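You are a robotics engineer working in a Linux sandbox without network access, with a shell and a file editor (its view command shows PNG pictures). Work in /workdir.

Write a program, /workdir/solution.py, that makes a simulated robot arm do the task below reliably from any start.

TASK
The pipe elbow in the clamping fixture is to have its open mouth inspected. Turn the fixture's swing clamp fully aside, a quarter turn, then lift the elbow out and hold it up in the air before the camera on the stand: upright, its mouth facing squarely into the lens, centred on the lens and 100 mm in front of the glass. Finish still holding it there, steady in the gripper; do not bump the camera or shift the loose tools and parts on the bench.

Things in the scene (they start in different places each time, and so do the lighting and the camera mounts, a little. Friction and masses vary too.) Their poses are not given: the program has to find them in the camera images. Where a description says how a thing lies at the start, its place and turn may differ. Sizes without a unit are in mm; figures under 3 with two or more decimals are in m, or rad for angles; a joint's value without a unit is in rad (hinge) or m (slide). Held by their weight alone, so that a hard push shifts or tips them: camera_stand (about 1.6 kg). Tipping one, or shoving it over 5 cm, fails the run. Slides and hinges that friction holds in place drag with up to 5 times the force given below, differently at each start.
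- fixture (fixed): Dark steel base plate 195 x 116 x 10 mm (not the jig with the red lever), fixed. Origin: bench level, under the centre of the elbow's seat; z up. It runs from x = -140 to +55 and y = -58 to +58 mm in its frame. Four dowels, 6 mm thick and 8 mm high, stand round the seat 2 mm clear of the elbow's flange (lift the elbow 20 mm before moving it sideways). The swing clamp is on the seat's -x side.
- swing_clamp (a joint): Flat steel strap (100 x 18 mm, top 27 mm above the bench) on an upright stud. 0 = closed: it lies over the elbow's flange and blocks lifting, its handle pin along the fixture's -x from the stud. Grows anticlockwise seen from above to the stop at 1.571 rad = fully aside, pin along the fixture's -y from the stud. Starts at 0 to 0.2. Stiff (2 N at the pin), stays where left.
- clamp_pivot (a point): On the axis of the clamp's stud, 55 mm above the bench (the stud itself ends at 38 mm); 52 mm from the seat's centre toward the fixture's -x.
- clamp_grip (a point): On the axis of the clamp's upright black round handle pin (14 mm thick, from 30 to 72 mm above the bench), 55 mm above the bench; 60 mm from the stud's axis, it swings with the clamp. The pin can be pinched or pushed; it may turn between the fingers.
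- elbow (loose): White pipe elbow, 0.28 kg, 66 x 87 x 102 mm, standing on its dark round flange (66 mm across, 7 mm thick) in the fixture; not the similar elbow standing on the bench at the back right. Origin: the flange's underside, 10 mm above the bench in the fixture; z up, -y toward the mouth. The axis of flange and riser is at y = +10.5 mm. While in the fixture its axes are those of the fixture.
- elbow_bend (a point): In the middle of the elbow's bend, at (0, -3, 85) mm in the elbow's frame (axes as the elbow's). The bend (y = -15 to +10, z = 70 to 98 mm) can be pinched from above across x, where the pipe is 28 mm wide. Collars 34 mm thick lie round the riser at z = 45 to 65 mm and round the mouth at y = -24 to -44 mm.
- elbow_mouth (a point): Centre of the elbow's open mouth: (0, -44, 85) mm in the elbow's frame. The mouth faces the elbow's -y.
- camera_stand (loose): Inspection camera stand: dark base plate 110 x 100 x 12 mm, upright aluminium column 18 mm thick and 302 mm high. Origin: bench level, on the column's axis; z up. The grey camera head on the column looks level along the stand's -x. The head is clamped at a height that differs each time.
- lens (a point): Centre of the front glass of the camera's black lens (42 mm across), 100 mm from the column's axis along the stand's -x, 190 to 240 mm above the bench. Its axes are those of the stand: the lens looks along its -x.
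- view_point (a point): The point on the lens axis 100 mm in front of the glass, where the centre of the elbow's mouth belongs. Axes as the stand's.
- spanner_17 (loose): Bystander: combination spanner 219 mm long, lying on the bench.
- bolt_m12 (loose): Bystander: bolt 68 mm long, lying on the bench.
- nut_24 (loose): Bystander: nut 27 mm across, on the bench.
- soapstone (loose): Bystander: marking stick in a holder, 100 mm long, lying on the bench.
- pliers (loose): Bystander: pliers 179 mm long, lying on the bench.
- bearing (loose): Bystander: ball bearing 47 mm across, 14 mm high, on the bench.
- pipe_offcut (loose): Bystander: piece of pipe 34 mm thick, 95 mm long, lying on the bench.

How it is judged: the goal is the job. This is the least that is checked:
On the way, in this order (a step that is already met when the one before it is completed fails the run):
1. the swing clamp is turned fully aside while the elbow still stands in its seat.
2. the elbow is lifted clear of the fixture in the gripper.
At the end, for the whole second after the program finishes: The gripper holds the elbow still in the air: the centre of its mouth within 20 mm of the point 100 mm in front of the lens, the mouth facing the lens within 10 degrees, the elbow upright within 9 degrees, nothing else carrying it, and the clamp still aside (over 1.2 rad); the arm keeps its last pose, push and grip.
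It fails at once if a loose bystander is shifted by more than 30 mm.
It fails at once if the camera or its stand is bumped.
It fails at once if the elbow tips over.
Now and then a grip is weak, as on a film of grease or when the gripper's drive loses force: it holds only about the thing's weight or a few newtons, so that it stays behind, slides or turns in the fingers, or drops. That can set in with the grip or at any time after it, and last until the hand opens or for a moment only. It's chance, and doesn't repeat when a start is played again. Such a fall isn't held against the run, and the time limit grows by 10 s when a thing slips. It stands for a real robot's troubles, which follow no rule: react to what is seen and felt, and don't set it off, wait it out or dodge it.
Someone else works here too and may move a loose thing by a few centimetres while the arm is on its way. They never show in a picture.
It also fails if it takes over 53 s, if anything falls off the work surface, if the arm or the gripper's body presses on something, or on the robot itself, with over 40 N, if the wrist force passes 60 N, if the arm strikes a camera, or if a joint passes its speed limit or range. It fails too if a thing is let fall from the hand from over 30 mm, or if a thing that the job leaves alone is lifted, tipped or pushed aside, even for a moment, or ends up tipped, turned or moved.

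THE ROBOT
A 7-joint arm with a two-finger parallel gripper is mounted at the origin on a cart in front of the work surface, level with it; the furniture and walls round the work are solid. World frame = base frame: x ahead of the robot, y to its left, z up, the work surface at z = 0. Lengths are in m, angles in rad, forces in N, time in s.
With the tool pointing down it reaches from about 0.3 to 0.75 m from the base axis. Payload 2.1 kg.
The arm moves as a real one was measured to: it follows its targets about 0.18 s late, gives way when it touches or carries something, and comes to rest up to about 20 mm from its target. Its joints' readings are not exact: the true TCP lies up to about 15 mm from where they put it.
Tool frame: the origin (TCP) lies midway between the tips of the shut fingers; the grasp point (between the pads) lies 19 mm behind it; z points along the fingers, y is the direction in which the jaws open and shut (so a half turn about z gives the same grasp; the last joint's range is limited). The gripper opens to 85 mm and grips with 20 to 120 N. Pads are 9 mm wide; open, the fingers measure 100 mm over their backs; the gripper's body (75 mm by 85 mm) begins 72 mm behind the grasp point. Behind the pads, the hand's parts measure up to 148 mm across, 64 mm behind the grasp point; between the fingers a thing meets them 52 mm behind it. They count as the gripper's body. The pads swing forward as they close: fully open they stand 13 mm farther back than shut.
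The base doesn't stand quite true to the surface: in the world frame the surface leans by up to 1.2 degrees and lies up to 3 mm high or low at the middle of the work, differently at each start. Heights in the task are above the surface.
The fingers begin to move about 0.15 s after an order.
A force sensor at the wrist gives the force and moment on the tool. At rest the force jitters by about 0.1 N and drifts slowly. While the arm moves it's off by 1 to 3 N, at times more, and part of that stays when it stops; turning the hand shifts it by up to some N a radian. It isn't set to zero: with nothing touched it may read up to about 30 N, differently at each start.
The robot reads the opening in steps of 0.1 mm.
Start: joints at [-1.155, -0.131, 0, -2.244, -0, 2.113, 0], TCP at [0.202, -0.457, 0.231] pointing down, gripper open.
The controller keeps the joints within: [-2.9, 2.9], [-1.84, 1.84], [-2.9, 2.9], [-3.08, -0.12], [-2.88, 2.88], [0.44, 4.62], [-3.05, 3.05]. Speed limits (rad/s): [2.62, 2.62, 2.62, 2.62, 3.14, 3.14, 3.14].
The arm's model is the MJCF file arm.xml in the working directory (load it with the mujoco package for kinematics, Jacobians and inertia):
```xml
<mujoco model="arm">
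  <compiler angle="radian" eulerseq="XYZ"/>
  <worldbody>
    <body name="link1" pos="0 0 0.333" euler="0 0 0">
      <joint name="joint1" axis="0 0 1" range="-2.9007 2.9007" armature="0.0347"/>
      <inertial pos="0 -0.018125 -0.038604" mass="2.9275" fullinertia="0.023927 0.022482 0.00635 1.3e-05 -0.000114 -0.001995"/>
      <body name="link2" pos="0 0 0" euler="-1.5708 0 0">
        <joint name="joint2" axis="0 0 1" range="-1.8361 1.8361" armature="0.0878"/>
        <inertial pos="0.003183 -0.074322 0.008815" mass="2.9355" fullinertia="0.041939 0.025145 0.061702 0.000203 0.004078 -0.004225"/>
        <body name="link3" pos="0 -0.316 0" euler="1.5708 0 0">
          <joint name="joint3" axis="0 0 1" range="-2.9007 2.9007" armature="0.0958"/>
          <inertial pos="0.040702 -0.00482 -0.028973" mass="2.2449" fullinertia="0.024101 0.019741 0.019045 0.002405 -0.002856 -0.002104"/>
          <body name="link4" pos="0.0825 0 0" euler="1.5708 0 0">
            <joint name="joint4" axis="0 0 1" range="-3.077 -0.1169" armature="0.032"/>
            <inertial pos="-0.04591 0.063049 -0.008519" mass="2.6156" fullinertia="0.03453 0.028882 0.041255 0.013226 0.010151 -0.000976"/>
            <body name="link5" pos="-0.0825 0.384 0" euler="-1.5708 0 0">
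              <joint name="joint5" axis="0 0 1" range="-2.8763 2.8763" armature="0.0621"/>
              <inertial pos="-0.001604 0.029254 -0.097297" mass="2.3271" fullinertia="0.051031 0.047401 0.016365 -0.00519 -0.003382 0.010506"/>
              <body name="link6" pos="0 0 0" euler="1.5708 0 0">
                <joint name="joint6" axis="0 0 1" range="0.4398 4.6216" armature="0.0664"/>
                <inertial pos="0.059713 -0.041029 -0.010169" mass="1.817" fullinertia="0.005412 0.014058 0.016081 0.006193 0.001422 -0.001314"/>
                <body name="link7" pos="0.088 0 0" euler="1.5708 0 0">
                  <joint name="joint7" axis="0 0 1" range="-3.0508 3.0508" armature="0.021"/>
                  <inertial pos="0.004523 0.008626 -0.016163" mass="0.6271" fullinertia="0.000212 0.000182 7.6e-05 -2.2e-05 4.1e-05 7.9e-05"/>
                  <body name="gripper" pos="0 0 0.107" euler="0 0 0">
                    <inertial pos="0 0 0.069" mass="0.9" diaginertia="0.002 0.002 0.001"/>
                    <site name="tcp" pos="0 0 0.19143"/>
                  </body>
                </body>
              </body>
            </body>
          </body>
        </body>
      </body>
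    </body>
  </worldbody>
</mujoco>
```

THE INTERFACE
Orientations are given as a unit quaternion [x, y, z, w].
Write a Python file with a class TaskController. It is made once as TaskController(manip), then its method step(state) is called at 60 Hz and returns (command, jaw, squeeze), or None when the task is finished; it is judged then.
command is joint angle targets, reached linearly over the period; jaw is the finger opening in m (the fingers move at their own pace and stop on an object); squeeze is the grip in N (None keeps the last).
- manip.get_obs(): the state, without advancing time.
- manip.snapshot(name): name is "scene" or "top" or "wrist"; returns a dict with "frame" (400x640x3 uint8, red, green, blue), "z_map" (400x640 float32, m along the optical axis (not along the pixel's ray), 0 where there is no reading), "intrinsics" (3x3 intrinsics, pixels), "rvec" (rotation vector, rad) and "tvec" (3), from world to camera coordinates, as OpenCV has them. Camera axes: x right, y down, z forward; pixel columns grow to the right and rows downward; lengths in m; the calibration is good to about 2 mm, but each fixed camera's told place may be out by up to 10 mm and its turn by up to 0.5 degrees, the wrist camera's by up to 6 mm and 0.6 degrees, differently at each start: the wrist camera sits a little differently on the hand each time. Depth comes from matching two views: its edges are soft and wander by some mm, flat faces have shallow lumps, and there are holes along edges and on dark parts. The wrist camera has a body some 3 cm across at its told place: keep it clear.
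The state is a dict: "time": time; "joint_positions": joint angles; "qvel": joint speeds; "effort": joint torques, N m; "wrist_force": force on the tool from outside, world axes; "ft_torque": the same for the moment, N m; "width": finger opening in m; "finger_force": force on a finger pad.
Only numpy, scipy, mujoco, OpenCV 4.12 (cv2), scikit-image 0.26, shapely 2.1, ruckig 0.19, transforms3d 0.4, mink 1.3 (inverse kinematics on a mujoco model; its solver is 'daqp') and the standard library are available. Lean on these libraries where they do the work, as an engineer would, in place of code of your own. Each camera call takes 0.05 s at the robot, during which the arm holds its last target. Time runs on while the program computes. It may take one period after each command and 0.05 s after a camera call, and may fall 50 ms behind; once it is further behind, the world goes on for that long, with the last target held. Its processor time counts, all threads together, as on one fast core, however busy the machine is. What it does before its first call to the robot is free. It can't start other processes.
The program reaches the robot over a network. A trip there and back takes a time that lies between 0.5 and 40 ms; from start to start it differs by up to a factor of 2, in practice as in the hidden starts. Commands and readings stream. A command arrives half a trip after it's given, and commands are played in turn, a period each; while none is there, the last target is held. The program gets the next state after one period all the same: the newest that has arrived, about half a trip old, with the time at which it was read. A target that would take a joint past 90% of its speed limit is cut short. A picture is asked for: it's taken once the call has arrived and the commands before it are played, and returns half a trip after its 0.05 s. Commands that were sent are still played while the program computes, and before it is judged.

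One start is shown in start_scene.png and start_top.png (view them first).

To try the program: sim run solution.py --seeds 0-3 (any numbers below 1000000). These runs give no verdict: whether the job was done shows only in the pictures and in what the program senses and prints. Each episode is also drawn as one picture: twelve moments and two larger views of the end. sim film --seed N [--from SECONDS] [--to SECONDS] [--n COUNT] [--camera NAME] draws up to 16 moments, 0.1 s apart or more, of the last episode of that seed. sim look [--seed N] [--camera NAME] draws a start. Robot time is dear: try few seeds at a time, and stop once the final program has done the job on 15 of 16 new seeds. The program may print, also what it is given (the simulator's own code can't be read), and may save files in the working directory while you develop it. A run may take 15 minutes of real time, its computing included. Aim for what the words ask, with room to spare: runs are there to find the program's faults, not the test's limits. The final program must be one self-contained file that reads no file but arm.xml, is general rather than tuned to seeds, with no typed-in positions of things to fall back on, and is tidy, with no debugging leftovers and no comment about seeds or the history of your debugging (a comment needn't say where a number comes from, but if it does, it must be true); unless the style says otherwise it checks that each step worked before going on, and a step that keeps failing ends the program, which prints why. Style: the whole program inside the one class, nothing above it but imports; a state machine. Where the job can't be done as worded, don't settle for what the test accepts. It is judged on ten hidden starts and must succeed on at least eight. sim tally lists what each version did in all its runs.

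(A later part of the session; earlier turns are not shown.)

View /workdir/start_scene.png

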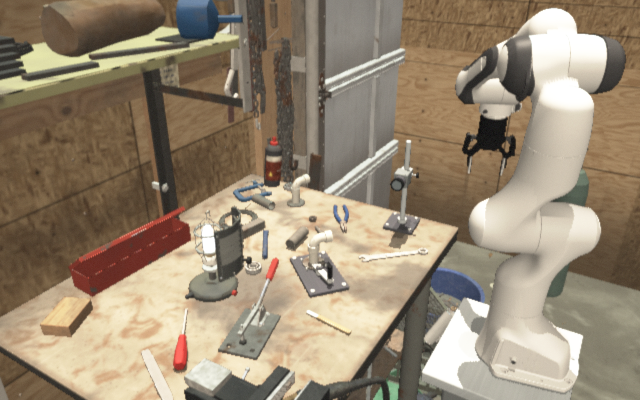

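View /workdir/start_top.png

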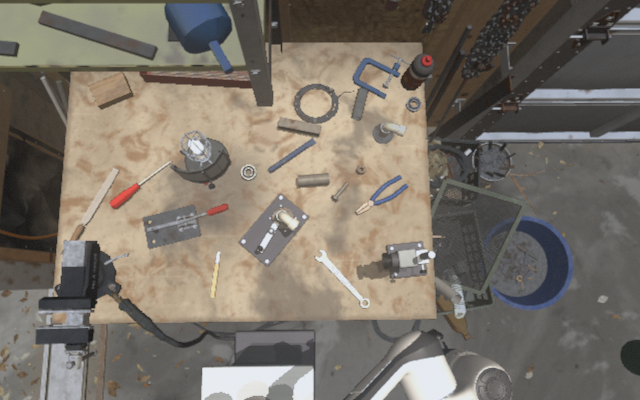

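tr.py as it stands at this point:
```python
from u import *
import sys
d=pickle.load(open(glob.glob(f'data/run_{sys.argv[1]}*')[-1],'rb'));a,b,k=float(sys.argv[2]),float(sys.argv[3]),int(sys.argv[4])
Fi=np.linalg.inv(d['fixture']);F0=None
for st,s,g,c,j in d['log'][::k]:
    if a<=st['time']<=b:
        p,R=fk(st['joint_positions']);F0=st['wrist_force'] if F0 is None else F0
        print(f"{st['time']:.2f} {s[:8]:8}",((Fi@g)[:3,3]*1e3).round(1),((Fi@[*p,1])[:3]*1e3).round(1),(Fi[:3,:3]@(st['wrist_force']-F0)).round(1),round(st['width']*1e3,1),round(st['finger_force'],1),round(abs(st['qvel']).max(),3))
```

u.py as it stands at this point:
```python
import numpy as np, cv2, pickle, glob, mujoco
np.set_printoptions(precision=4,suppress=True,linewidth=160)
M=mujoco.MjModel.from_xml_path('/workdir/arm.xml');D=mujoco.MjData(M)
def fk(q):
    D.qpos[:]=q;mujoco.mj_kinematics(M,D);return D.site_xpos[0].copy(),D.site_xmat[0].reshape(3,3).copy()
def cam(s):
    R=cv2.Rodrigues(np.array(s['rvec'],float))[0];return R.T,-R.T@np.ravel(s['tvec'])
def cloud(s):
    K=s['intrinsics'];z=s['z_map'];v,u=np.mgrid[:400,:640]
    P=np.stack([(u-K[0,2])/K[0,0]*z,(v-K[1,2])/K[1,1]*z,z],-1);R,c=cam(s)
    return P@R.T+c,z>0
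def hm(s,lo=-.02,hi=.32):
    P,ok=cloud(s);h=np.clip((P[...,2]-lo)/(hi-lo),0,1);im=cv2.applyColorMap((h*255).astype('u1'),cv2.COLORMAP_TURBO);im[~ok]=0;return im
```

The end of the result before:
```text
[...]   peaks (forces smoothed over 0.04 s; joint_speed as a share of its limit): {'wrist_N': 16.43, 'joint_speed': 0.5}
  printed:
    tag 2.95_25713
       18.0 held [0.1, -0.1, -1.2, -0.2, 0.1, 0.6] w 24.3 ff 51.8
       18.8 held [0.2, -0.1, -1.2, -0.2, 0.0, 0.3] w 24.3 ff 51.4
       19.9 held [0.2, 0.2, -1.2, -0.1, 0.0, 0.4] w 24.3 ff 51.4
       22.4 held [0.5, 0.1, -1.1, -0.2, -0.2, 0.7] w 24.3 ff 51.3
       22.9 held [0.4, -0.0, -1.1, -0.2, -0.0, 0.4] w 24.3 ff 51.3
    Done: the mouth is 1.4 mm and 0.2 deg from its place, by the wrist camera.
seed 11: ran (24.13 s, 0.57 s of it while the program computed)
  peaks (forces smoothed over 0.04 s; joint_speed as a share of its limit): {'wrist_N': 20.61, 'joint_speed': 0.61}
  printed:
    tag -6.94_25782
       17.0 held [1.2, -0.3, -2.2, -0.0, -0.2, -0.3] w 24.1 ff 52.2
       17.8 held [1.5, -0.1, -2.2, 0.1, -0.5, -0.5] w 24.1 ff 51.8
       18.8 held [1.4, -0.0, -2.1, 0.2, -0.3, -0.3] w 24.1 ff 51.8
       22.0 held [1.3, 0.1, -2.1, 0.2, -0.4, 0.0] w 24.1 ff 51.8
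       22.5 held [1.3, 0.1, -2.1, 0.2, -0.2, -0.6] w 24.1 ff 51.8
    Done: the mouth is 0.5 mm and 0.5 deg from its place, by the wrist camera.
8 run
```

```bash
cd /workdir; python tr.py -10.39 19.4 27.5 6; grep -n "fixture (" o.txt | awk '{print $NF}' | tr '\n' ' '; python tr.py -6.94 8.5 12 8;python tr.py -0.16 9.5 13.4 8
```

```text
19.45 LIFT     [  0.3 -12.6 158.1] [  0.5 -13.1 159.1] [0. 0. 0.] 24.3 50.9 0.022
19.55 LIFT     [  0.3 -12.6 158.1] [  0.  -13.1 157.8] [ 0.5  0.5 -1.4] 24.3 50.8 0.036
19.94 PRESENT  [  0.3 -12.7 158.1] [ -0.2 -13.3 156.6] [ 0.6  0.3 -1.2] 24.3 50.8 0.001
20.04 PRESENT  [  0.5 -14.5 158.5] [ -0.2 -13.3 156.6] [ 0.6  0.4 -1.2] 24.3 50.8 0.001
20.14 PRESENT  [  1.2 -22.8 160.4] [  0.2 -13.6 157.3] [ 0.2  1.8 -1.3] 24.3 50.8 0.135
20.24 PRESENT  [  2.6 -38.6 164. ] [  1.7 -19.  159.9] [ 0.2  2.7 -1. ] 24.3 50.8 0.594
20.34 PRESENT  [  4.3 -57.7 168.5] [  3.6 -34.  164.1] [ 0.2  0.4 -0.3] 24.3 50.8 0.999
20.44 PRESENT  [  6.1 -77.1 172.9] [  5.3 -55.  168.9] [ 1.6  0.5 -1.4] 24.3 50.8 1.095
20.54 PRESENT  [  7.8 -96.5 177.4] [  6.9 -76.1 173.4] [ 1.3 -0.6 -1.5] 24.3 50.0 1.058
20.64 PRESENT  [   9.6 -116.   181.9] [  8.1 -95.1 177.4] [ 0.1 -0.2 -0.5] 24.3 49.2 1.032
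20.74 PRESENT  [  11.3 -135.4  186.3] [   9.  -112.8  181.4] [ 0.5 -0.3 -1.4] 24.3 49.2 1.036
20.84 PRESENT  [  13.  -154.8  190.8] [  10.3 -130.9  185.5] [-0.1  0.2 -1.3] 24.3 49.2 1.055
20.94 PRESENT  [  14.8 -174.2  195.3] [  12.3 -150.3  190. ] [-0.1 -0.7 -2.1] 24.3 49.2 1.087
21.04 PRESENT  [  16.5 -193.6  199.7] [  14.6 -170.6  194.7] [-0.4 -0.8 -1.6] 24.3 49.2 1.109
21.14 PRESENT  [  18.1 -210.8  203.7] [  16.7 -190.8  199.4] [ 0.2  0.2 -0.4] 24.3 49.2 1.103
21.24 PRESENT  [  19.  -221.3  206.1] [  18.2 -209.   203.5] [-0.1 -1.2 -0.4] 24.3 49.2 0.89
21.34 PRESENT  [  19.3 -224.4  206.8] [  18.9 -220.6  206.2] [ 0.4 -1.3 -1.2] 24.3 49.2 0.408
21.44 PRESENT  [  19.3 -224.6  206.9] [  19.2 -223.5  207. ] [ 1.3 -0.4 -1. ] 24.3 49.2 0.026
21.54 PRESENT  [  19.3 -224.6  206.9] [  19.  -222.9  206.9] [ 0.2  0.4 -1.6] 24.3 49.2 0.004
21.64 PRESENT  [  19.3 -224.6  206.9] [  19.1 -223.   207. ] [ 0.5  0.3 -1.2] 24.3 49.2 0.004
21.74 PRESENT  [  19.3 -224.6  206.9] [  19.1 -223.1  207. ] [ 0.5  0.2 -1. ] 24.3 49.2 0.004
21.84 VERIFY   [  19.3 -224.6  206.9] [  19.1 -223.1  207. ] [ 0.4  0.2 -1.1] 24.3 49.2 0.001
22.23 PUT_BACK [  19.3 -224.6  206.9] [  19.2 -223.3  207. ] [ 0.6  0.3 -1.1] 24.3 49.2 0.001
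22.32 PUT_BACK [  19.3 -224.5  206.8] [  19.2 -223.3  207. ] [ 0.5  0.3 -1.1] 24.3 49.2 0.001
22.43 PUT_BACK [  19.  -221.9  206.2] [  19.2 -223.3  207. ] [ 0.6  0.3 -1.2] 24.3 49.2 0.001
22.52 PUT_BACK [  18.1 -212.3  203.8] [  18.9 -222.6  206.7] [ 0.8 -0.7 -1. ] 24.3 49.2 0.214
22.62 PUT_BACK [  16.5 -195.7  199.7] [  17.2 -216.   204.6] [ 0.7 -1.6 -0.1] 24.3 49.3 0.799
22.73 PUT_BACK [  14.7 -176.5  195. ] [  15.2 -200.1  200.3] [ 0.2 -1.3 -0.2] 24.3 49.2 1.211
22.82 PUT_BACK [  12.9 -157.1  190.2] [  13.5 -179.2  195.1] [-0.4 -0.7 -1. ] 24.3 49.2 1.249
22.93 PUT_BACK [  11.  -137.8  185.4] [  12.  -158.5  190.1] [ 1.3  0.  -1.7] 24.3 49.2 1.18
23.02 PUT_BACK [   9.2 -118.5  180.7] [  10.5 -139.5  185.3] [ 0.1  1.  -1.1] 24.3 49.2 1.14
23.12 PUT_BACK [  7.3 -99.1 175.9] [   9.5 -121.4  180.8] [-0.   0.5 -2. ] 24.3 49.2 1.126
23.23 PUT_BACK [  5.5 -79.8 171.1] [   8.4 -102.8  176.3] [ 0.1  0.9 -0.7] 24.3 49.2 1.124
23.32 PUT_BACK [  3.6 -60.5 166.4] [  6.7 -83.2 171.6] [ 0.4  0.6 -2. ] 24.3 49.2 1.117
23.43 PUT_BACK [  1.8 -41.3 161.6] [  4.1 -63.3 166.8] [ 1.   1.  -1.2] 24.3 49.2 1.098
23.52 PUT_BACK [  0.3 -25.4 157.7] [  1.5 -43.6 162.1] [-0.1  0.2 -1.7] 24.3 49.2 1.041
23.62 PUT_BACK [ -0.6 -16.8 155.6] [ -0.2 -26.2 157.9] [ 0.3  1.4 -1.3] 24.3 49.2 0.752
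23.73 PUT_BACK [ -0.8 -14.7 155.1] [ -0.9 -16.1 155.3] [ 1.   2.1 -1.3] 24.3 49.2 0.277
23.82 PUT_BACK [ -0.8 -14.6 155. ] [ -0.8 -14.  154.7] [ 0.2  0.3 -1.4] 24.3 49.2 0.022
23.93 PUT_BACK [ -0.8 -14.6 152.2] [  0.1 -15.  154.8] [ 0.6 -0.3 -1.3] 24.3 49.3 0.012
24.02 PUT_BACK [ -0.8 -14.6 142.8] [ -0.3 -15.5 153.7] [0.3 1.  0.1] 24.3 49.2 0.044
24.12 PUT_BACK [ -0.8 -14.6 128.5] [ -0.8 -15.6 146.2] [0.8 1.  0.5] 24.3 49.2 0.26
24.23 PUT_BACK [ -0.8 -14.6 113.6] [ -0.7 -15.2 131.7] [ 0.3  0.7 -0.9] 24.3 49.2 0.377
24.32 PUT_BACK [ -0.8 -14.6 101.4] [ -0.7 -14.7 115.1] [ 0.9  0.9 -1.9] 24.3 49.2 0.36
24.43 PUT_BACK [ -0.8 -14.6  95.8] [ -0.8 -14.6 100.7] [ 0.9  0.7 -3.1] 24.3 49.2 0.239
24.52 PUT_BACK [ -0.8 -14.6  95.1] [ -0.7 -14.9  94. ] [ 0.5  0.1 -2.8] 24.3 49.2 0.05
24.62 PUT_BACK [ -0.8 -14.6  95.1] [ -0.3 -14.8  94.8] [ 0.1  0.5 -1.6] 24.3 49.2 0.042
24.73 PUT_BACK [ -0.8 -14.6  95.1] [  0.4 -14.4  96.8] [ 0.4  0.7 -0.9] 24.3 49.2 0.022
24.82 PUT_BACK [ -0.8 -14.6  95.1] [  0.4 -14.5  96.9] [ 0.6  0.3 -1. ] 24.3 49.2 0.01
25.29 PUT_BACK [ -0.8 -14.6  94.6] [ -0.5 -15.2  95.5] [ 0.6  0.2 -1.2] 24.3 49.2 0.001
25.39 PUT_BACK [ -0.7 -14.6  90.9] [ -0.5 -15.2  95.4] [ 0.4  0.3 -0.9] 24.3 49.2 0.009
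25.49 PUT_BACK [ -0.7 -14.6  85.9] [ -0.2 -15.4  92.7] [ 0.4 -0.2 -0.9] 24.3 49.2 0.154
25.59 PUT_BACK [ -0.7 -14.6  81.1] [ -0.2 -15.5  87.2] [ 0.8  0.7 -1.4] 24.3 49.2 0.178
25.69 PUT_BACK [ -0.7 -14.6  79.1] [ -0.7 -15.2  81.4] [ 0.8  0.1 -1.4] 24.3 49.2 0.153
25.79 PUT_BACK [ -0.7 -14.6  79.1] [ -0.4 -14.5  79.3] [ 1.   0.4 -0.7] 24.3 49.7 0.013
25.89 PUT_BACK [ -0.7 -14.6  79.1] [ -0.4 -14.4  79.3] [ 0.8  0.3 -0.9] 24.3 49.7 0.004
25.99 PUT_BACK [ -0.7 -14.6  79.1] [ -0.4 -14.4  79.3] [ 0.4  0.1 -1. ] 24.3 49.7 0.001
26.09 LET_GO   [ -0.7 -14.6  79.1] [ -0.4 -14.4  79.3] [ 0.6  0.3 -1.3] 24.3 49.7 0.001
26.19 LET_GO   [ -0.7 -14.6  79.1] [ -0.5 -14.5  79.2] [ 0.9  0.6 -0.6] 24.9 37.3 0.006
26.29 LET_GO   [ -0.7 -14.6  79.1] [ -0.6 -14.5  79.1] [0.6 0.2 1.3] 39.0 0.0 0.004
26.39 LET_GO   [ -0.7 -14.6  79.1] [ -0.6 -14.5  79.1] [0.5 0.2 1.2] 53.9 0.0 0.001
26.49 LET_GO   [ -0.7 -14.6  79.1] [ -0.5 -14.5  79.1] [0.3 0.2 1.2] 60.0 0.0 0.002
26.59 LET_GO   [ -0.7 -14.6  79.1] [ -0.5 -14.5  79.1] [0.7 0.3 1.5] 60.0 0.0 0.002
26.69 LET_GO   [ -0.7 -14.6  80.4] [ -0.5 -14.5  79.1] [0.6 0.4 1.4] 60.0 0.0 0.002
26.79 LET_GO   [ -0.7 -14.6  87.5] [ -0.6 -14.6  79.4] [0.6 0.4 0.7] 60.0 0.0 0.044
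26.89 LET_GO   [ -0.7 -14.6 102.2] [ -1.1 -15.3  84.1] [-0.4 -0.   0.2] 60.0 0.0 0.206
26.99 LET_GO   [ -0.7 -14.6 120.4] [ -1.1 -15.9  97.9] [-0.2  0.6  0.9] 60.0 0.0 0.38
27.09 LET_GO   [ -0.7 -14.6 137. ] [ -0.2 -16.3 117.4] [0.6 0.1 1.2] 60.0 0.0 0.435
27.19 LET_GO   [ -0.7 -14.6 147.1] [  0.3 -16.3 136.2] [-0.5  1.1  2.1] 60.0 0.0 0.356
27.29 LET_GO   [ -0.7 -14.6 150. ] [  0.4 -16.3 148. ] [0.1 0.6 2.9] 60.0 0.0 0.154
27.39 MEASURE_ [ -0.7 -14.6 150.1] [ -0.  -16.2 150.1] [0.4 0.5 1.7] 60.0 0.0 0.035
27.49 MEASURE_ [ -2.  -13.1 150.1] [ -0.8 -16.  148.5] [0.6 0.3 0.9] 60.0 0.0 0.026
np.float64(0.184)) np.float64(1.573)) np.float64(1.584)) np.float64(0.007)) np.float64(1.561)) np.float64(0.132)) np.float64(1.555)) np.float64(0.153)) np.float64(1.578)) np.float64(0.019)) np.float64(1.594)) np.float64(0.005)) np.float64(1.588)) np.float64(0.076)) np.float64(1.583)) np.float64(0.198)) np.float64(1.578)) 8.57 SWING_CL [-111.9   -7.    45.2] [-113.3    4.1   45.3] [0. 0. 0.] 9.0 2.7 0.705
8.71 SWING_CL [-110.5  -13.5   45.2] [-114.2    2.7   45.6] [-1.7  1.   0.4] 9.0 2.8 0.71
8.84 SWING_CL [-108.4  -19.8   45.2] [-113.4   -4.9   45.4] [-2.3  0.3  2.4] 9.0 3.0 0.774
8.97 SWING_CL [-105.6  -25.8   45.2] [-110.1  -16.6   45.3] [-2.3 -0.   1.3] 9.0 2.8 0.806
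9.11 SWING_CL [-102.1  -31.4   45.2] [-106.5  -26.6   45.5] [-1.9 -0.8  1.2] 9.0 2.9 0.775
9.24 SWING_CL [-98.1 -36.6  45.2] [-103.5  -31.8   45.4] [-3.3 -1.1  4.3] 9.0 3.2 0.746
9.38 SWING_CL [-93.5 -41.3  45.2] [-100.8  -34.9   45.3] [-7.2 -3.3  6.5] 9.0 4.3 0.751
9.51 SWING_CL [-88.5 -45.5  45.2] [-96.3 -39.9  45.2] [-6.  -2.5  6. ] 9.0 4.0 0.785
9.64 SWING_CL [-83.  -49.1  45.2] [-90.  -45.7  45.1] [-3.1  3.2 -1.2] 9.0 5.0 0.814
9.78 SWING_CL [-77.2 -52.   45.2] [-85.7 -48.4  45. ] [-4.8  0.8  1.4] 9.0 4.6 0.742
9.91 SWING_CL [-71.1 -54.3  45.2] [-81.2 -51.   44.9] [-5.3  0.4  1.9] 9.0 4.7 0.741
10.04 SWING_CL [-64.9 -55.8  45.2] [-75.1 -53.5  44.8] [-6.3  1.3  2.3] 9.0 5.0 0.759
10.18 SWING_CL [-58.5 -56.7  45.2] [-68.6 -55.4  44.7] [-6.7  1.1  2.8] 9.0 5.2 0.761
10.31 SWING_CL [-54.7 -56.8  45.2] [-64.6 -56.3  44.7] [-9.5 -0.5  3.5] 9.0 5.4 0.683
10.44 SWING_CL [-54.6 -56.8  45.2] [-64.6 -56.6  44.7] [-11.8  -0.8   5.5] 9.0 7.0 0.004
10.57 SWING_CL [-54.6 -56.8  45.2] [-64.5 -56.7  44.7] [-13.6   1.    5.2] 9.0 7.8 0.001
10.71 SWING_CL [-54.6 -56.8  45.2] [-64.4 -56.7  44.8] [-14.5   1.2   4.7] 9.0 8.0 0.001
10.84 SWING_CL [-54.6 -56.8  45.2] [-64.3 -56.7  44.8] [-15.6   1.5   4.7] 9.0 8.4 0.001
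10.97 SWING_CL [-54.6 -56.8  45.2] [-64.2 -56.7  44.8] [-16.8   1.5   5.1] 9.0 8.9 0.002
11.11 SWING_CL [-55.1 -56.7  45.2] [-64.6 -56.3  44.8] [-12.2  -5.3   6.3] 9.0 7.3 0.053
11.24 SWING_CL [-58.8 -56.1  45.2] [-64.7 -56.2  44.8] [-8.8 -6.8  5.6] 9.0 6.0 0.254
11.38 SWING_CL [-65.2 -55.   45.2] [-64.9 -55.6  44.6] [-5.  -6.2  5.6] 9.0 3.0 0.703
11.51 SWING_CL [-71.  -53.9  45.2] [-64.8 -54.6  44.6] [-1.  -5.5  2.1] 9.0 0.8 0.772
11.64 SWING_CL [-73.2 -53.5  45.2] [-65.1 -53.8  45.1] [ 1.3 -6.1  2.5] 9.0 0.0 0.4
11.78 SWING_CL [-73.4 -53.5  45.2] [-65.4 -53.7  46.4] [ 1.7 -6.   3. ] 9.0 0.0 0.039
11.91 SWING_CL [-73.4 -53.5  49. ] [-67.8 -53.5  46.9] [ 1.5 -6.6  2.7] 9.0 0.0 0.037
9.55 SWING_CL [-112.     3.6   45.1] [-111.5   11.1   45.3] [0. 0. 0.] 9.0 3.1 0.684
9.68 SWING_CL [-111.8   -3.1   45.1] [-112.2   11.1   45.1] [-0.8  2.   4.3] 9.0 4.1 0.704
9.82 SWING_CL [-110.8   -9.7   45.1] [-113.8    5.9   44.7] [ 2.6  1.8 -1.6] 9.0 3.1 0.813
9.95 SWING_CL [-109.2  -16.1   45.1] [-113.6   -3.6   44.5] [ 2.8  3.2 -0.9] 9.0 3.9 0.836
10.08 SWING_CL [-106.8  -22.3   45.1] [-112.   -12.1   44.4] [ 2.1  3.2 -1.6] 9.0 4.2 0.75
10.22 SWING_CL [-103.8  -28.2   45.1] [-110.1  -18.4   44.4] [ 1.2  2.9 -1.6] 9.0 3.9 0.736
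10.35 SWING_CL [-100.1  -33.7   45.1] [-107.1  -25.1   44.3] [ 1.5  3.3 -2. ] 9.0 4.1 0.748
10.48 SWING_CL [-95.9 -38.7  45.1] [-103.6  -31.1   44.2] [ 0.   3.2 -2.3] 9.0 4.2 0.727
10.62 SWING_CL [-91.1 -43.3  45.1] [-100.1  -36.    44.1] [-0.2  3.1 -1. ] 9.0 4.1 0.716
10.75 SWING_CL [-85.9 -47.2  45.1] [-94.5 -41.7  44. ] [-0.8  2.7 -1.5] 9.0 4.4 0.713
10.88 SWING_CL [-80.3 -50.6  45.1] [-89.3 -46.   43.9] [-2.1  2.7 -1.6] 9.0 4.4 0.69
11.02 SWING_CL [-74.4 -53.3  45.1] [-85.5 -48.8  44. ] [-2.7  1.9 -1.8] 9.0 4.1 0.683
11.15 SWING_CL [-68.3 -55.3  45.1] [-78.6 -52.4  43.9] [-3.7  1.6 -1.3] 9.0 4.3 0.677
11.28 SWING_CL [-62.  -56.6  45.1] [-71.8 -54.9  43.7] [-3.6  1.4  0.5] 9.0 4.6 0.666
11.42 SWING_CL [-55.8 -57.2  45.1] [-67.4 -56.5  43.8] [-4.5  1.9 -1.7] 9.0 5.3 0.668
11.55 SWING_CL [-54.1 -57.2  45.1] [-63.6 -57.2  43.5] [-10.8   1.4   3.7] 9.0 6.7 0.373
11.68 SWING_CL [-54.1 -57.2  45.1] [-63.5 -57.2  43.6] [-10.4   0.7   1.7] 9.0 6.4 0.003
11.82 SWING_CL [-54.1 -57.2  45.1] [-63.5 -57.2  43.6] [-11.    0.8   1.2] 9.0 6.5 0.001
11.95 SWING_CL [-54.1 -57.2  45.1] [-63.4 -57.2  43.7] [-11.7   0.8   0.9] 9.0 6.6 0.002
12.08 SWING_CL [-54.1 -57.2  45.1] [-63.3 -57.2  43.7] [-13.    0.8   1.2] 9.0 6.8 0.001
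12.22 SWING_CL [-54.1 -57.2  45.1] [-63.2 -57.2  43.7] [-14.4   0.7   1.5] 9.0 7.0 0.006
12.35 SWING_CL [-55.2 -57.   45.1] [-63.4 -56.3  43.4] [ 1.2 -5.2 -3.3] 9.0 1.0 0.071
12.48 SWING_CL [-59.8 -56.2  45.1] [-62.6 -55.9  43.5] [-1.7 -5.6 -1.6] 9.0 4.1 0.364
12.62 SWING_CL [-66.2 -55.1  45.1] [-63.  -55.4  43.5] [ 2.  -5.2 -4.3] 9.0 1.2 0.683
12.75 SWING_CL [-71.1 -54.2  45.1] [-63.3 -54.7  44. ] [ 4.4 -5.3 -4. ] 9.0 0.5 0.605
12.88 SWING_CL [-72.4 -54.   45.1] [-65.1 -54.6  45.9] [ 4.7 -5.9 -3.8] 9.0 0.6 0.191
13.02 SWING_CL [-72.4 -54.   45.6] [-67.  -54.9  47.3] [ 4.7 -6.9 -3.1] 9.0 0.1 0.031
13.15 SWING_CL [-72.4 -54.   53.5] [-69.2 -55.1  47.9] [ 4.6 -6.7 -3.7] 9.0 0.0 0.068
13.28 SWING_CL [-72.4 -54.   76.2] [-70.7 -54.9  57.3] [ 4.7 -5.1 -4.4] 9.0 0.0 0.305
```

```bash
cd /workdir; cat > drop.txt <<'E'

_Dbg = TaskController
class TaskController(_Dbg):
    _n = 0; _k = None
    def step(s, st):
        if s._k is None: s._k = int(abs(st['wrist_force'][1]) * 1000) % 150 + 60; print('drop tick', s._k)
        r = _Dbg.step(s, st)
        if s._n or (s.state == 'LIFT' and s.goal[2,3] > s.fixture[2,3] + 0.12): s._n += 1
        if r is not None and s._k - 50 <= s._n < s._k - 25: r = (r[0], 0.031, r[2])
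        return r
E
cat solution.py wrap.txt drop.txt > dbg_drop.py; sim run dbg_drop.py --seeds 12-17 > o.txt; grep -vE "^    [0-9.]+ [A-Z_]+ |fixture \(|held" o.txt
```

```text
seed 12: ran (26.6 s, 1.81 s of it while the program computed)
  peaks (forces smoothed over 0.04 s; joint_speed as a share of its limit): {'wrist_N': 17.14, 'joint_speed': 0.51}
  printed:
    drop tick 88
    tag 3.56_25916
    19.3 s, PRESENT: the grip is giving way; going to PUT_BACK
    20.2 s, PUT_BACK: the elbow has left the fingers; going to LET_GO
    21.9 s, MEASURE_FIXTURE: the elbow is not in its seat; going to FIND_ELBOW
seed 13: ran (25.76 s, 0.99 s of it while the program computed)
  peaks (forces smoothed over 0.04 s; joint_speed as a share of its limit): {'wrist_N': 15.96, 'joint_speed': 0.51}
  printed:
    drop tick 126
    tag -2.17_25917
    20.9 s, PRESENT: the grip is giving way; going to PUT_BACK
    21.6 s, PUT_BACK: the elbow has left the fingers; going to LET_GO
seed 14: ran (25.92 s, 1.23 s of it while the program computed)
  peaks (forces smoothed over 0.04 s; joint_speed as a share of its limit): {'wrist_N': 14.65, 'joint_speed': 0.52}
  printed:
    drop tick 117
    tag 5.73_25916
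    20.6 s, PRESENT: the grip is giving way; going to PUT_BACK
    21.2 s, PUT_BACK: the elbow has left the fingers; going to LET_GO
seed 15: ran (26.09 s, 0.79 s of it while the program computed)
  peaks (forces smoothed over 0.04 s; joint_speed as a share of its limit): {'wrist_N': 15.07, 'joint_speed': 0.49}
  printed:
    drop tick 61
    tag -2.07_25916
    19.3 s, LIFT: the grip is giving way; going to PUT_BACK
    19.9 s, PUT_BACK: the elbow has left the fingers; going to LET_GO
    22.1 s, MEASURE_FIXTURE: the elbow is not in its seat; going to FIND_ELBOW
seed 16: ran (26.07 s, 0.91 s of it while the program computed)
  peaks (forces smoothed over 0.04 s; joint_speed as a share of its limit): {'wrist_N': 16.0, 'joint_speed': 0.5}
  printed:
    drop tick 77
    tag 5.06_25992
    20.3 s, PRESENT: the grip is giving way; going to PUT_BACK
    20.9 s, PUT_BACK: the elbow has left the fingers; going to LET_GO
    22.6 s, MEASURE_FIXTURE: the elbow is not in its seat; going to FIND_ELBOW
seed 17: ran (42.07 s, 1.38 s of it while the program computed)
  peaks (forces smoothed over 0.04 s; joint_speed as a share of its limit): {'wrist_N': 16.4, 'joint_speed': 0.51}
  printed:
    drop tick 180
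    tag 11.66_25994
    19.6 s, LIFT: the elbow slid 3 mm and turned 2 deg; going to PUT_BACK
    28.9 s, LIFT: the elbow slid 4 mm and turned 2 deg; going to PUT_BACK
    Done: the mouth is 1.0 mm and 0.2 deg from its place, by the wrist camera.
seed 12 drawn, picture: /workdir/pics/film_28_12.png
seed 13 drawn, picture: /workdir/pics/film_28_13.png
seed 14 drawn, picture: /workdir/pics/film_28_14.png
seed 15 drawn, picture: /workdir/pics/film_28_15.png
seed 16 drawn, picture: /workdir/pics/film_28_16.png
seed 17 drawn, picture: /workdir/pics/film_28_17.png
6 run
```

```bash
cd /workdir; sed -n '/seed 17: /,/Done/p' o.txt; python tr.py 11.66 17.3 19.8 4; python -c "
from u import *
im=[]
for t in ('3.56','-2.17','5.73','-2.07','5.06'):
    d=pickle.load(open(glob.glob(f'data/run_{t}_*')[0],'rb'));s=[x for x in d['shots'] if x[0]=='wrist'][-1][1];im.append(s['frame'][...,::-1])
im.append(hm(s,0,.12))
cv2.imwrite('m.png',np.vstack([np.hstack(im[i:i+2]) for i in (0,2,4)]))"
```

View /workdir/m.png

```text
seed 17: ran (42.07 s, 1.38 s of it while the program computed)
  peaks (forces smoothed over 0.04 s; joint_speed as a share of its limit): {'wrist_N': 16.4, 'joint_speed': 0.51}
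  printed:
    drop tick 180
    tag 11.66_25994
    0.0 SURVEY 
    0.0 MEASURE_STAND 
    3.1 MEASURE_FIXTURE [441.7, -388.6, 7.4, 0.7, -0.0, -98.7]
       fixture ([611.3, -57.0, 13.1, 0.4, -1.2, -3.4], np.float64(0.149))
    6.3 SWING_CLAMP 
    13.0 MEASURE_FIXTURE 
       fixture ([610.7, -57.4, 12.9, 0.3, -1.2, -3.6], np.float64(1.605))
    14.5 GRASP 
       17.5 held [0.3, 0.7, -1.8, 0.0, -0.1, 0.3] w 23.7 ff 51.7
    17.5 LIFT 
       18.4 held [0.4, 0.8, -1.8, 0.1, -0.2, 0.2] w 23.7 ff 51.3
       19.6 held [1.9, 1.4, -4.0, 1.3, -1.0, -1.1] w 23.5 ff 50.2
    19.6 s, LIFT: the elbow slid 3 mm and turned 2 deg; going to PUT_BACK
       19.6 held [2.1, 1.5, -4.0, 1.4, -1.3, -0.9] w 23.5 ff 50.2
    19.6 PUT_BACK 
       20.9 held [1.9, 1.5, -4.1, 1.3, -1.2, -0.8] w 23.5 ff 50.2
    21.7 LET_GO 
    23.1 MEASURE_FIXTURE 
       fixture ([611.3, -57.3, 12.8, 0.3, -1.2, -3.6], np.float64(1.592))
    24.0 GRASP 
       26.9 held [0.2, 0.6, -1.7, 0.0, 0.1, 0.0] w 23.7 ff 51.7
    26.9 LIFT 
       27.9 held [0.6, 0.7, -1.8, -0.0, -0.3, 0.1] w 23.7 ff 51.3
       28.9 held [1.8, 1.7, -5.5, 2.1, -1.0, -1.1] w 23.3 ff 51.8
    28.9 s, LIFT: the elbow slid 4 mm and turned 2 deg; going to PUT_BACK
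       28.9 held [2.4, 1.7, -5.5, 1.9, -1.4, -1.0] w 23.3 ff 51.8
    28.9 PUT_BACK 
       30.2 held [1.7, 2.0, -5.6, 2.1, -1.0, -0.9] w 23.3 ff 51.8
    31.1 LET_GO 
    32.4 MEASURE_FIXTURE 
       fixture ([611.3, -57.4, 12.9, 0.3, -1.2, -3.5], np.float64(1.595))
    33.3 GRASP 
       36.0 held [0.2, 0.5, -1.8, 0.0, 0.0, 0.6] w 23.7 ff 51.7
    36.0 LIFT 
       36.8 held [0.1, 0.5, -1.8, -0.0, -0.0, 0.6] w 23.7 ff 51.4
       37.9 held [0.8, 0.7, -1.8, 0.1, -0.4, 0.6] w 23.7 ff 51.4
    37.9 PRESENT 
    39.8 VERIFY 
       39.9 held [0.2, 0.8, -1.8, 0.1, 0.1, 0.5] w 23.7 ff 51.4
       40.4 held [0.5, 0.6, -1.7, 0.1, -0.2, 0.5] w 23.7 ff 51.4
    Done: the mouth is 1.0 mm and 0.2 deg from its place, by the wrist camera.
17.36 GRASP    [  0.1 -12.6  76.1] [  0.4 -12.6  77. ] [0. 0. 0.] 23.7 51.3 0.011
17.43 GRASP    [  0.1 -12.6  76.1] [  0.3 -12.6  76.9] [ 0.4 -0.4  2.8] 23.7 51.8 0.001
17.75 LIFT     [  0.1 -12.6  76.2] [  0.3 -12.6  76.9] [ 0.3 -0.1  2.4] 23.7 51.7 0.001
17.82 LIFT     [  0.1 -12.6  77.4] [  0.3 -12.6  76.9] [ 0.3 -0.2  2.4] 23.7 51.7 0.001
17.88 LIFT     [  0.1 -12.6  80.5] [  0.4 -12.6  77.1] [-0.2  0.  -1. ] 23.7 51.3 0.006
17.95 LIFT     [  0.1 -12.6  84.5] [  0.5 -12.6  78.1] [-0.2  0.4 -2. ] 23.7 51.3 0.055
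18.02 LIFT     [  0.1 -12.6  88.5] [  0.3 -12.6  80.9] [ 0.6 -0.3 -1.3] 23.7 51.3 0.101
18.08 LIFT     [  0.1 -12.6  92.4] [ -0.1 -12.5  84.6] [ 0.5  0.  -0.7] 23.7 51.3 0.124
18.15 LIFT     [  0.1 -12.6  95.2] [ -0.5 -12.4  88.7] [ 0.9 -0.5 -1.3] 23.7 51.3 0.142
18.22 LIFT     [  0.1 -12.6  96. ] [ -0.6 -12.4  93. ] [-0.3 -0.5 -0.7] 23.7 51.3 0.127
18.28 LIFT     [  0.1 -12.6  96.1] [ -0.5 -12.4  96. ] [ 0.2 -0.1  0. ] 23.7 51.3 0.057
18.35 LIFT     [  0.1 -12.6  96.1] [ -0.  -12.4  96.9] [ 0.4 -0.  -0.6] 23.7 51.3 0.01
18.42 LIFT     [  0.1 -12.6  96.1] [  0.  -12.4  96.9] [ 0.1 -0.1 -0.9] 23.7 51.3 0.001
18.66 LIFT     [  0.1 -12.6  96.3] [  0.  -12.4  96.8] [-0.1  0.1 -0.8] 23.5 50.3 0.006
18.73 LIFT     [  0.1 -12.6  98. ] [ -0.  -12.4  96.7] [-0.1 -0.  -0.8] 23.5 50.2 0.002
18.79 LIFT     [  0.1 -12.6 102.7] [  0.1 -12.4  96.8] [ 0.  -0.  -1.1] 23.5 50.2 0.013
18.86 LIFT     [  0.1 -12.6 110.5] [  0.1 -12.4  98.2] [-0.1  0.1 -2. ] 23.5 50.2 0.107
18.93 LIFT     [  0.1 -12.6 120.1] [ -0.1 -12.4 103. ] [-0.2 -0.3 -2.2] 23.5 50.2 0.232
18.99 LIFT     [  0.1 -12.6 130.1] [ -0.1 -12.4 111.4] [-0.2 -0.4 -1.5] 23.5 50.2 0.316
19.06 LIFT     [  0.1 -12.6 140. ] [  0.1 -12.5 122. ] [-0.6 -0.7 -2.3] 23.5 50.2 0.346
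19.12 LIFT     [  0.1 -12.6 148.6] [  0.3 -12.7 133.2] [ 0.5 -0.8 -1.5] 23.5 50.2 0.344
19.19 LIFT     [  0.1 -12.6 154.7] [  0.4 -12.7 143.9] [ 0.9 -0.2 -0.1] 23.5 50.2 0.313
19.26 LIFT     [  0.1 -12.6 157.4] [  0.3 -12.6 152.7] [ 0.1 -0.3  0.8] 23.5 50.2 0.231
19.32 LIFT     [  0.1 -12.6 158. ] [  0.1 -12.5 157.9] [-0.2  0.3  1. ] 23.5 50.2 0.103
19.39 LIFT     [  0.1 -12.6 158.1] [ -0.  -12.5 159.1] [ 0.4 -0.   0.1] 23.5 50.2 0.011
19.46 LIFT     [  0.1 -12.6 158.1] [ -0.3 -12.5 158.1] [-0.5 -0.1 -0.8] 23.5 50.2 0.034
19.52 LIFT     [  0.1 -12.6 158.1] [ -0.7 -12.4 156.9] [ 0.2 -0.1 -1.2] 23.5 50.2 0.024
19.74 PUT_BACK [  0.1 -12.6 158. ] [ -0.7 -12.5 156.5] [-0.   0.1 -1.1] 23.5 50.2 0.001
```

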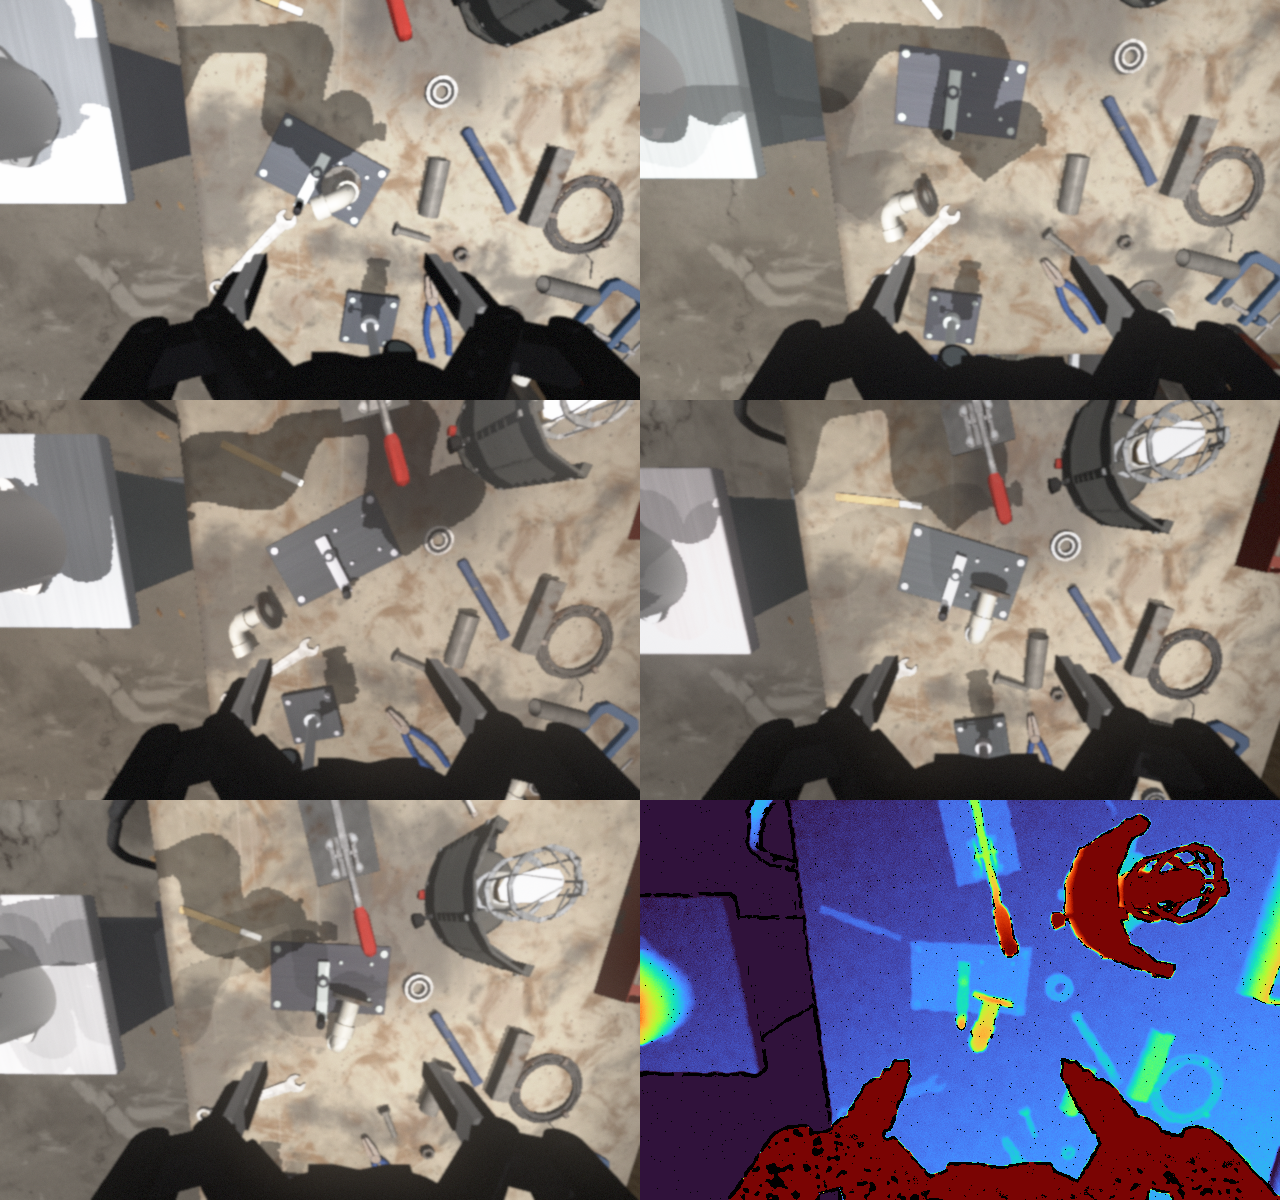

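```bash
cd /workdir; python - <<'E'
from u import *
for f in sorted(glob.glob('data/run_*'),key=lambda f:f[-9:]):
    d=pickle.load(open(f,'rb'));L=[(st['time'],s,st['width']*1e3,st['finger_force'],st['wrist_force'][2]) for st,s,g,c,j in d['log'] if s in('LIFT','PRESENT','VERIFY')]
    if not L: continue
    out=[];last=None
    for t,s,w,ff,fz in L:
        if last is None or abs(ff-last)>.25: out.append(f'{t:.2f}:{w:.1f}/{ff:.1f}');last=ff
    print(f[9:-4],' '.join(out[:30]))
E
python tr.py 11.66 27.8 29 2; sim film --seed 17 --from 27.8 --to 28.9 --n 6 --camera wrist
```

```text
4.59_25484 16.46:22.9/71.5 16.79:22.9/71.2 16.86:22.9/71.0
1.35_25484 17.66:23.0/71.9 17.90:23.0/71.5
4.19_25485 22.77:22.9/71.6 23.07:22.9/71.3
-0.34_25485 17.71:23.1/71.5 18.03:23.1/71.1
2.48_25637 16.98:23.9/52.2 17.22:23.9/51.8
-4.68_25637 17.52:23.6/51.7 17.74:23.6/51.4
2.07_25637 17.54:24.2/52.3 17.76:24.2/52.0
-10.39_25637 17.81:24.3/51.1 18.08:24.3/50.8 20.51:24.3/52.6 20.52:24.3/51.1 20.54:24.3/50.0 20.56:24.3/49.2 31.06:24.4/50.6 31.39:24.3/50.4
-4.64_25707 18.16:23.8/52.3 18.47:23.8/51.9
-0.16_25707 18.53:23.8/51.8 18.77:23.8/51.4
2.95_25713 18.02:24.3/51.8 18.25:24.3/51.5 20.27:24.3/51.2
-6.94_25782 16.98:24.1/52.2 17.21:24.1/52.0
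-2.07_25916 17.77:23.7/51.8 18.00:23.7/51.4 19.28:25.2/24.2
5.73_25916 17.73:23.9/52.3 17.98:23.9/52.0 20.54:24.5/40.3
3.56_25916 17.20:23.6/51.7 17.30:23.6/51.4 17.40:24.1/44.6 17.42:24.4/37.4 17.48:24.4/35.9 17.50:24.4/35.5 17.52:24.4/34.9 17.53:24.4/34.0 17.55:23.3/56.3 17.57:23.3/55.8
-2.17_25917 18.03:23.6/51.6 18.27:23.6/51.2 20.89:25.1/24.3
5.06_25992 18.13:23.6/51.7 18.42:23.6/51.3
11.66_25994 17.46:23.7/51.7 17.87:23.7/51.5 18.62:23.7/48.5 18.64:23.7/46.8 18.66:23.5/50.3 26.88:23.7/51.7 27.28:23.7/51.4 28.23:23.7/51.0 28.25:23.7/49.9 28.27:23.7/48.4 28.28:23.7/46.0 28.30:23.3/52.7 28.32:23.3/51.9 36.26:23.7/51.5
27.80 LIFT     [  0.9 -13.3  96. ] [  0.8 -13.2  96.9] [0. 0. 0.] 23.7 51.3 0.004
27.83 LIFT     [  0.9 -13.3  96. ] [  0.8 -13.2  96.8] [0.  0.3 0. ] 23.7 51.3 0.003
27.95 LIFT     [  0.9 -13.3  96. ] [  0.7 -13.2  96.6] [ 0.   0.1 -0.1] 23.7 51.3 0.001
27.98 LIFT     [  0.9 -13.3  96.2] [  0.7 -13.2  96.6] [ 0.   0.  -0.1] 23.7 51.3 0.001
28.02 LIFT     [  0.9 -13.3  96.8] [  0.7 -13.2  96.6] [ 0.   0.2 -0.2] 23.7 51.3 0.001
28.05 LIFT     [  0.9 -13.3  98. ] [  0.7 -13.2  96.6] [-0.1  0.1 -0.3] 23.7 51.3 0.001
28.08 LIFT     [  0.9 -13.3  99.8] [  0.7 -13.2  96.6] [-0.1  0.2 -0.1] 23.7 51.3 0.002
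28.12 LIFT     [  0.9 -13.3 102.6] [  0.8 -13.2  96.7] [-0.   0.  -0.6] 23.7 51.3 0.013
28.15 LIFT     [  0.9 -13.3 106.2] [  0.8 -13.2  97.1] [-0.2  0.2 -1.1] 23.7 51.3 0.053
28.18 LIFT     [  0.9 -13.3 110.4] [  0.8 -13.2  98.2] [ 0.1  0.1 -2.1] 23.7 51.3 0.107
28.22 LIFT     [  0.9 -13.3 115.1] [  0.8 -13.1 100.1] [-0.1  0.5 -2.5] 23.7 51.3 0.17
28.25 LIFT     [  0.9 -13.3 120. ] [  0.7 -13.1 103. ] [ 0.5  0.3 -2.6] 23.7 49.9 0.23
28.28 LIFT     [  0.9 -13.3 125. ] [  0.8 -13.1 106.9] [-0.7  0.5 -1.5] 23.7 46.0 0.279
28.32 LIFT     [  0.9 -13.3 130. ] [  0.8 -13.1 111.5] [-0.9  0.5 -2.3] 23.3 51.9 0.317
28.35 LIFT     [  0.9 -13.3 135. ] [  0.9 -13.  116.6] [-1.1  0.4 -0.8] 23.3 51.9 0.338
28.38 LIFT     [  0.9 -13.3 139.9] [  0.9 -12.9 122. ] [-1.5 -0.2 -0.9] 23.3 51.8 0.345
28.42 LIFT     [  0.9 -13.3 144.5] [  1.  -12.9 127.5] [-0.9  0.2 -1.5] 23.3 51.8 0.345
28.45 LIFT     [  0.9 -13.3 148.6] [  1.1 -12.8 133.1] [-0.2  0.8 -0.1] 23.3 51.8 0.343
28.48 LIFT     [  0.9 -13.3 152. ] [  1.2 -12.8 138.5] [0.2 0.2 0.3] 23.3 51.8 0.334
28.52 LIFT     [  0.9 -13.3 154.6] [  1.2 -12.8 143.8] [-0.4 -0.6  0.5] 23.3 51.8 0.312
28.55 LIFT     [  0.9 -13.3 156.3] [  1.2 -12.8 148.5] [-0.3  0.1 -0.2] 23.3 51.8 0.278
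28.58 LIFT     [  0.9 -13.3 157.3] [  1.1 -12.9 152.5] [-0.2  0.1  0.6] 23.3 51.8 0.23
28.62 LIFT     [  0.9 -13.3 157.8] [  1.  -12.9 155.7] [-0.2  0.3  1.2] 23.3 51.8 0.169
28.65 LIFT     [  0.9 -13.3 158. ] [  0.9 -13.  157.8] [-0.2  0.   0.7] 23.3 51.9 0.104
28.68 LIFT     [  0.9 -13.3 158. ] [  0.8 -13.1 158.8] [0.1 0.3 1.2] 23.3 51.9 0.048
28.72 LIFT     [  0.9 -13.3 158. ] [  0.8 -13.1 159. ] [0.4 0.2 0.9] 23.3 51.8 0.011
28.75 LIFT     [  0.9 -13.3 158. ] [  0.7 -13.1 158.7] [-0.2 -0.1 -0.2] 23.3 51.8 0.03
28.78 LIFT     [  0.9 -13.3 158. ] [  0.5 -13.1 158.1] [-0.3 -0.3 -0.5] 23.3 51.8 0.034
28.82 LIFT     [  0.9 -13.3 158. ] [  0.3 -13.1 157.4] [ 0.1 -0.1 -0.4] 23.3 51.8 0.03
28.85 LIFT     [  0.9 -13.3 158. ] [  0.2 -13.1 156.9] [ 0.1  0.1 -0.2] 23.3 51.8 0.023
28.88 PUT_BACK [  0.9 -13.3 158. ] [  0.1 -13.1 156.5] [ 0.1  0.1 -0.8] 23.3 51.8 0.013
picture: /workdir/pics/part_1_17.png
```

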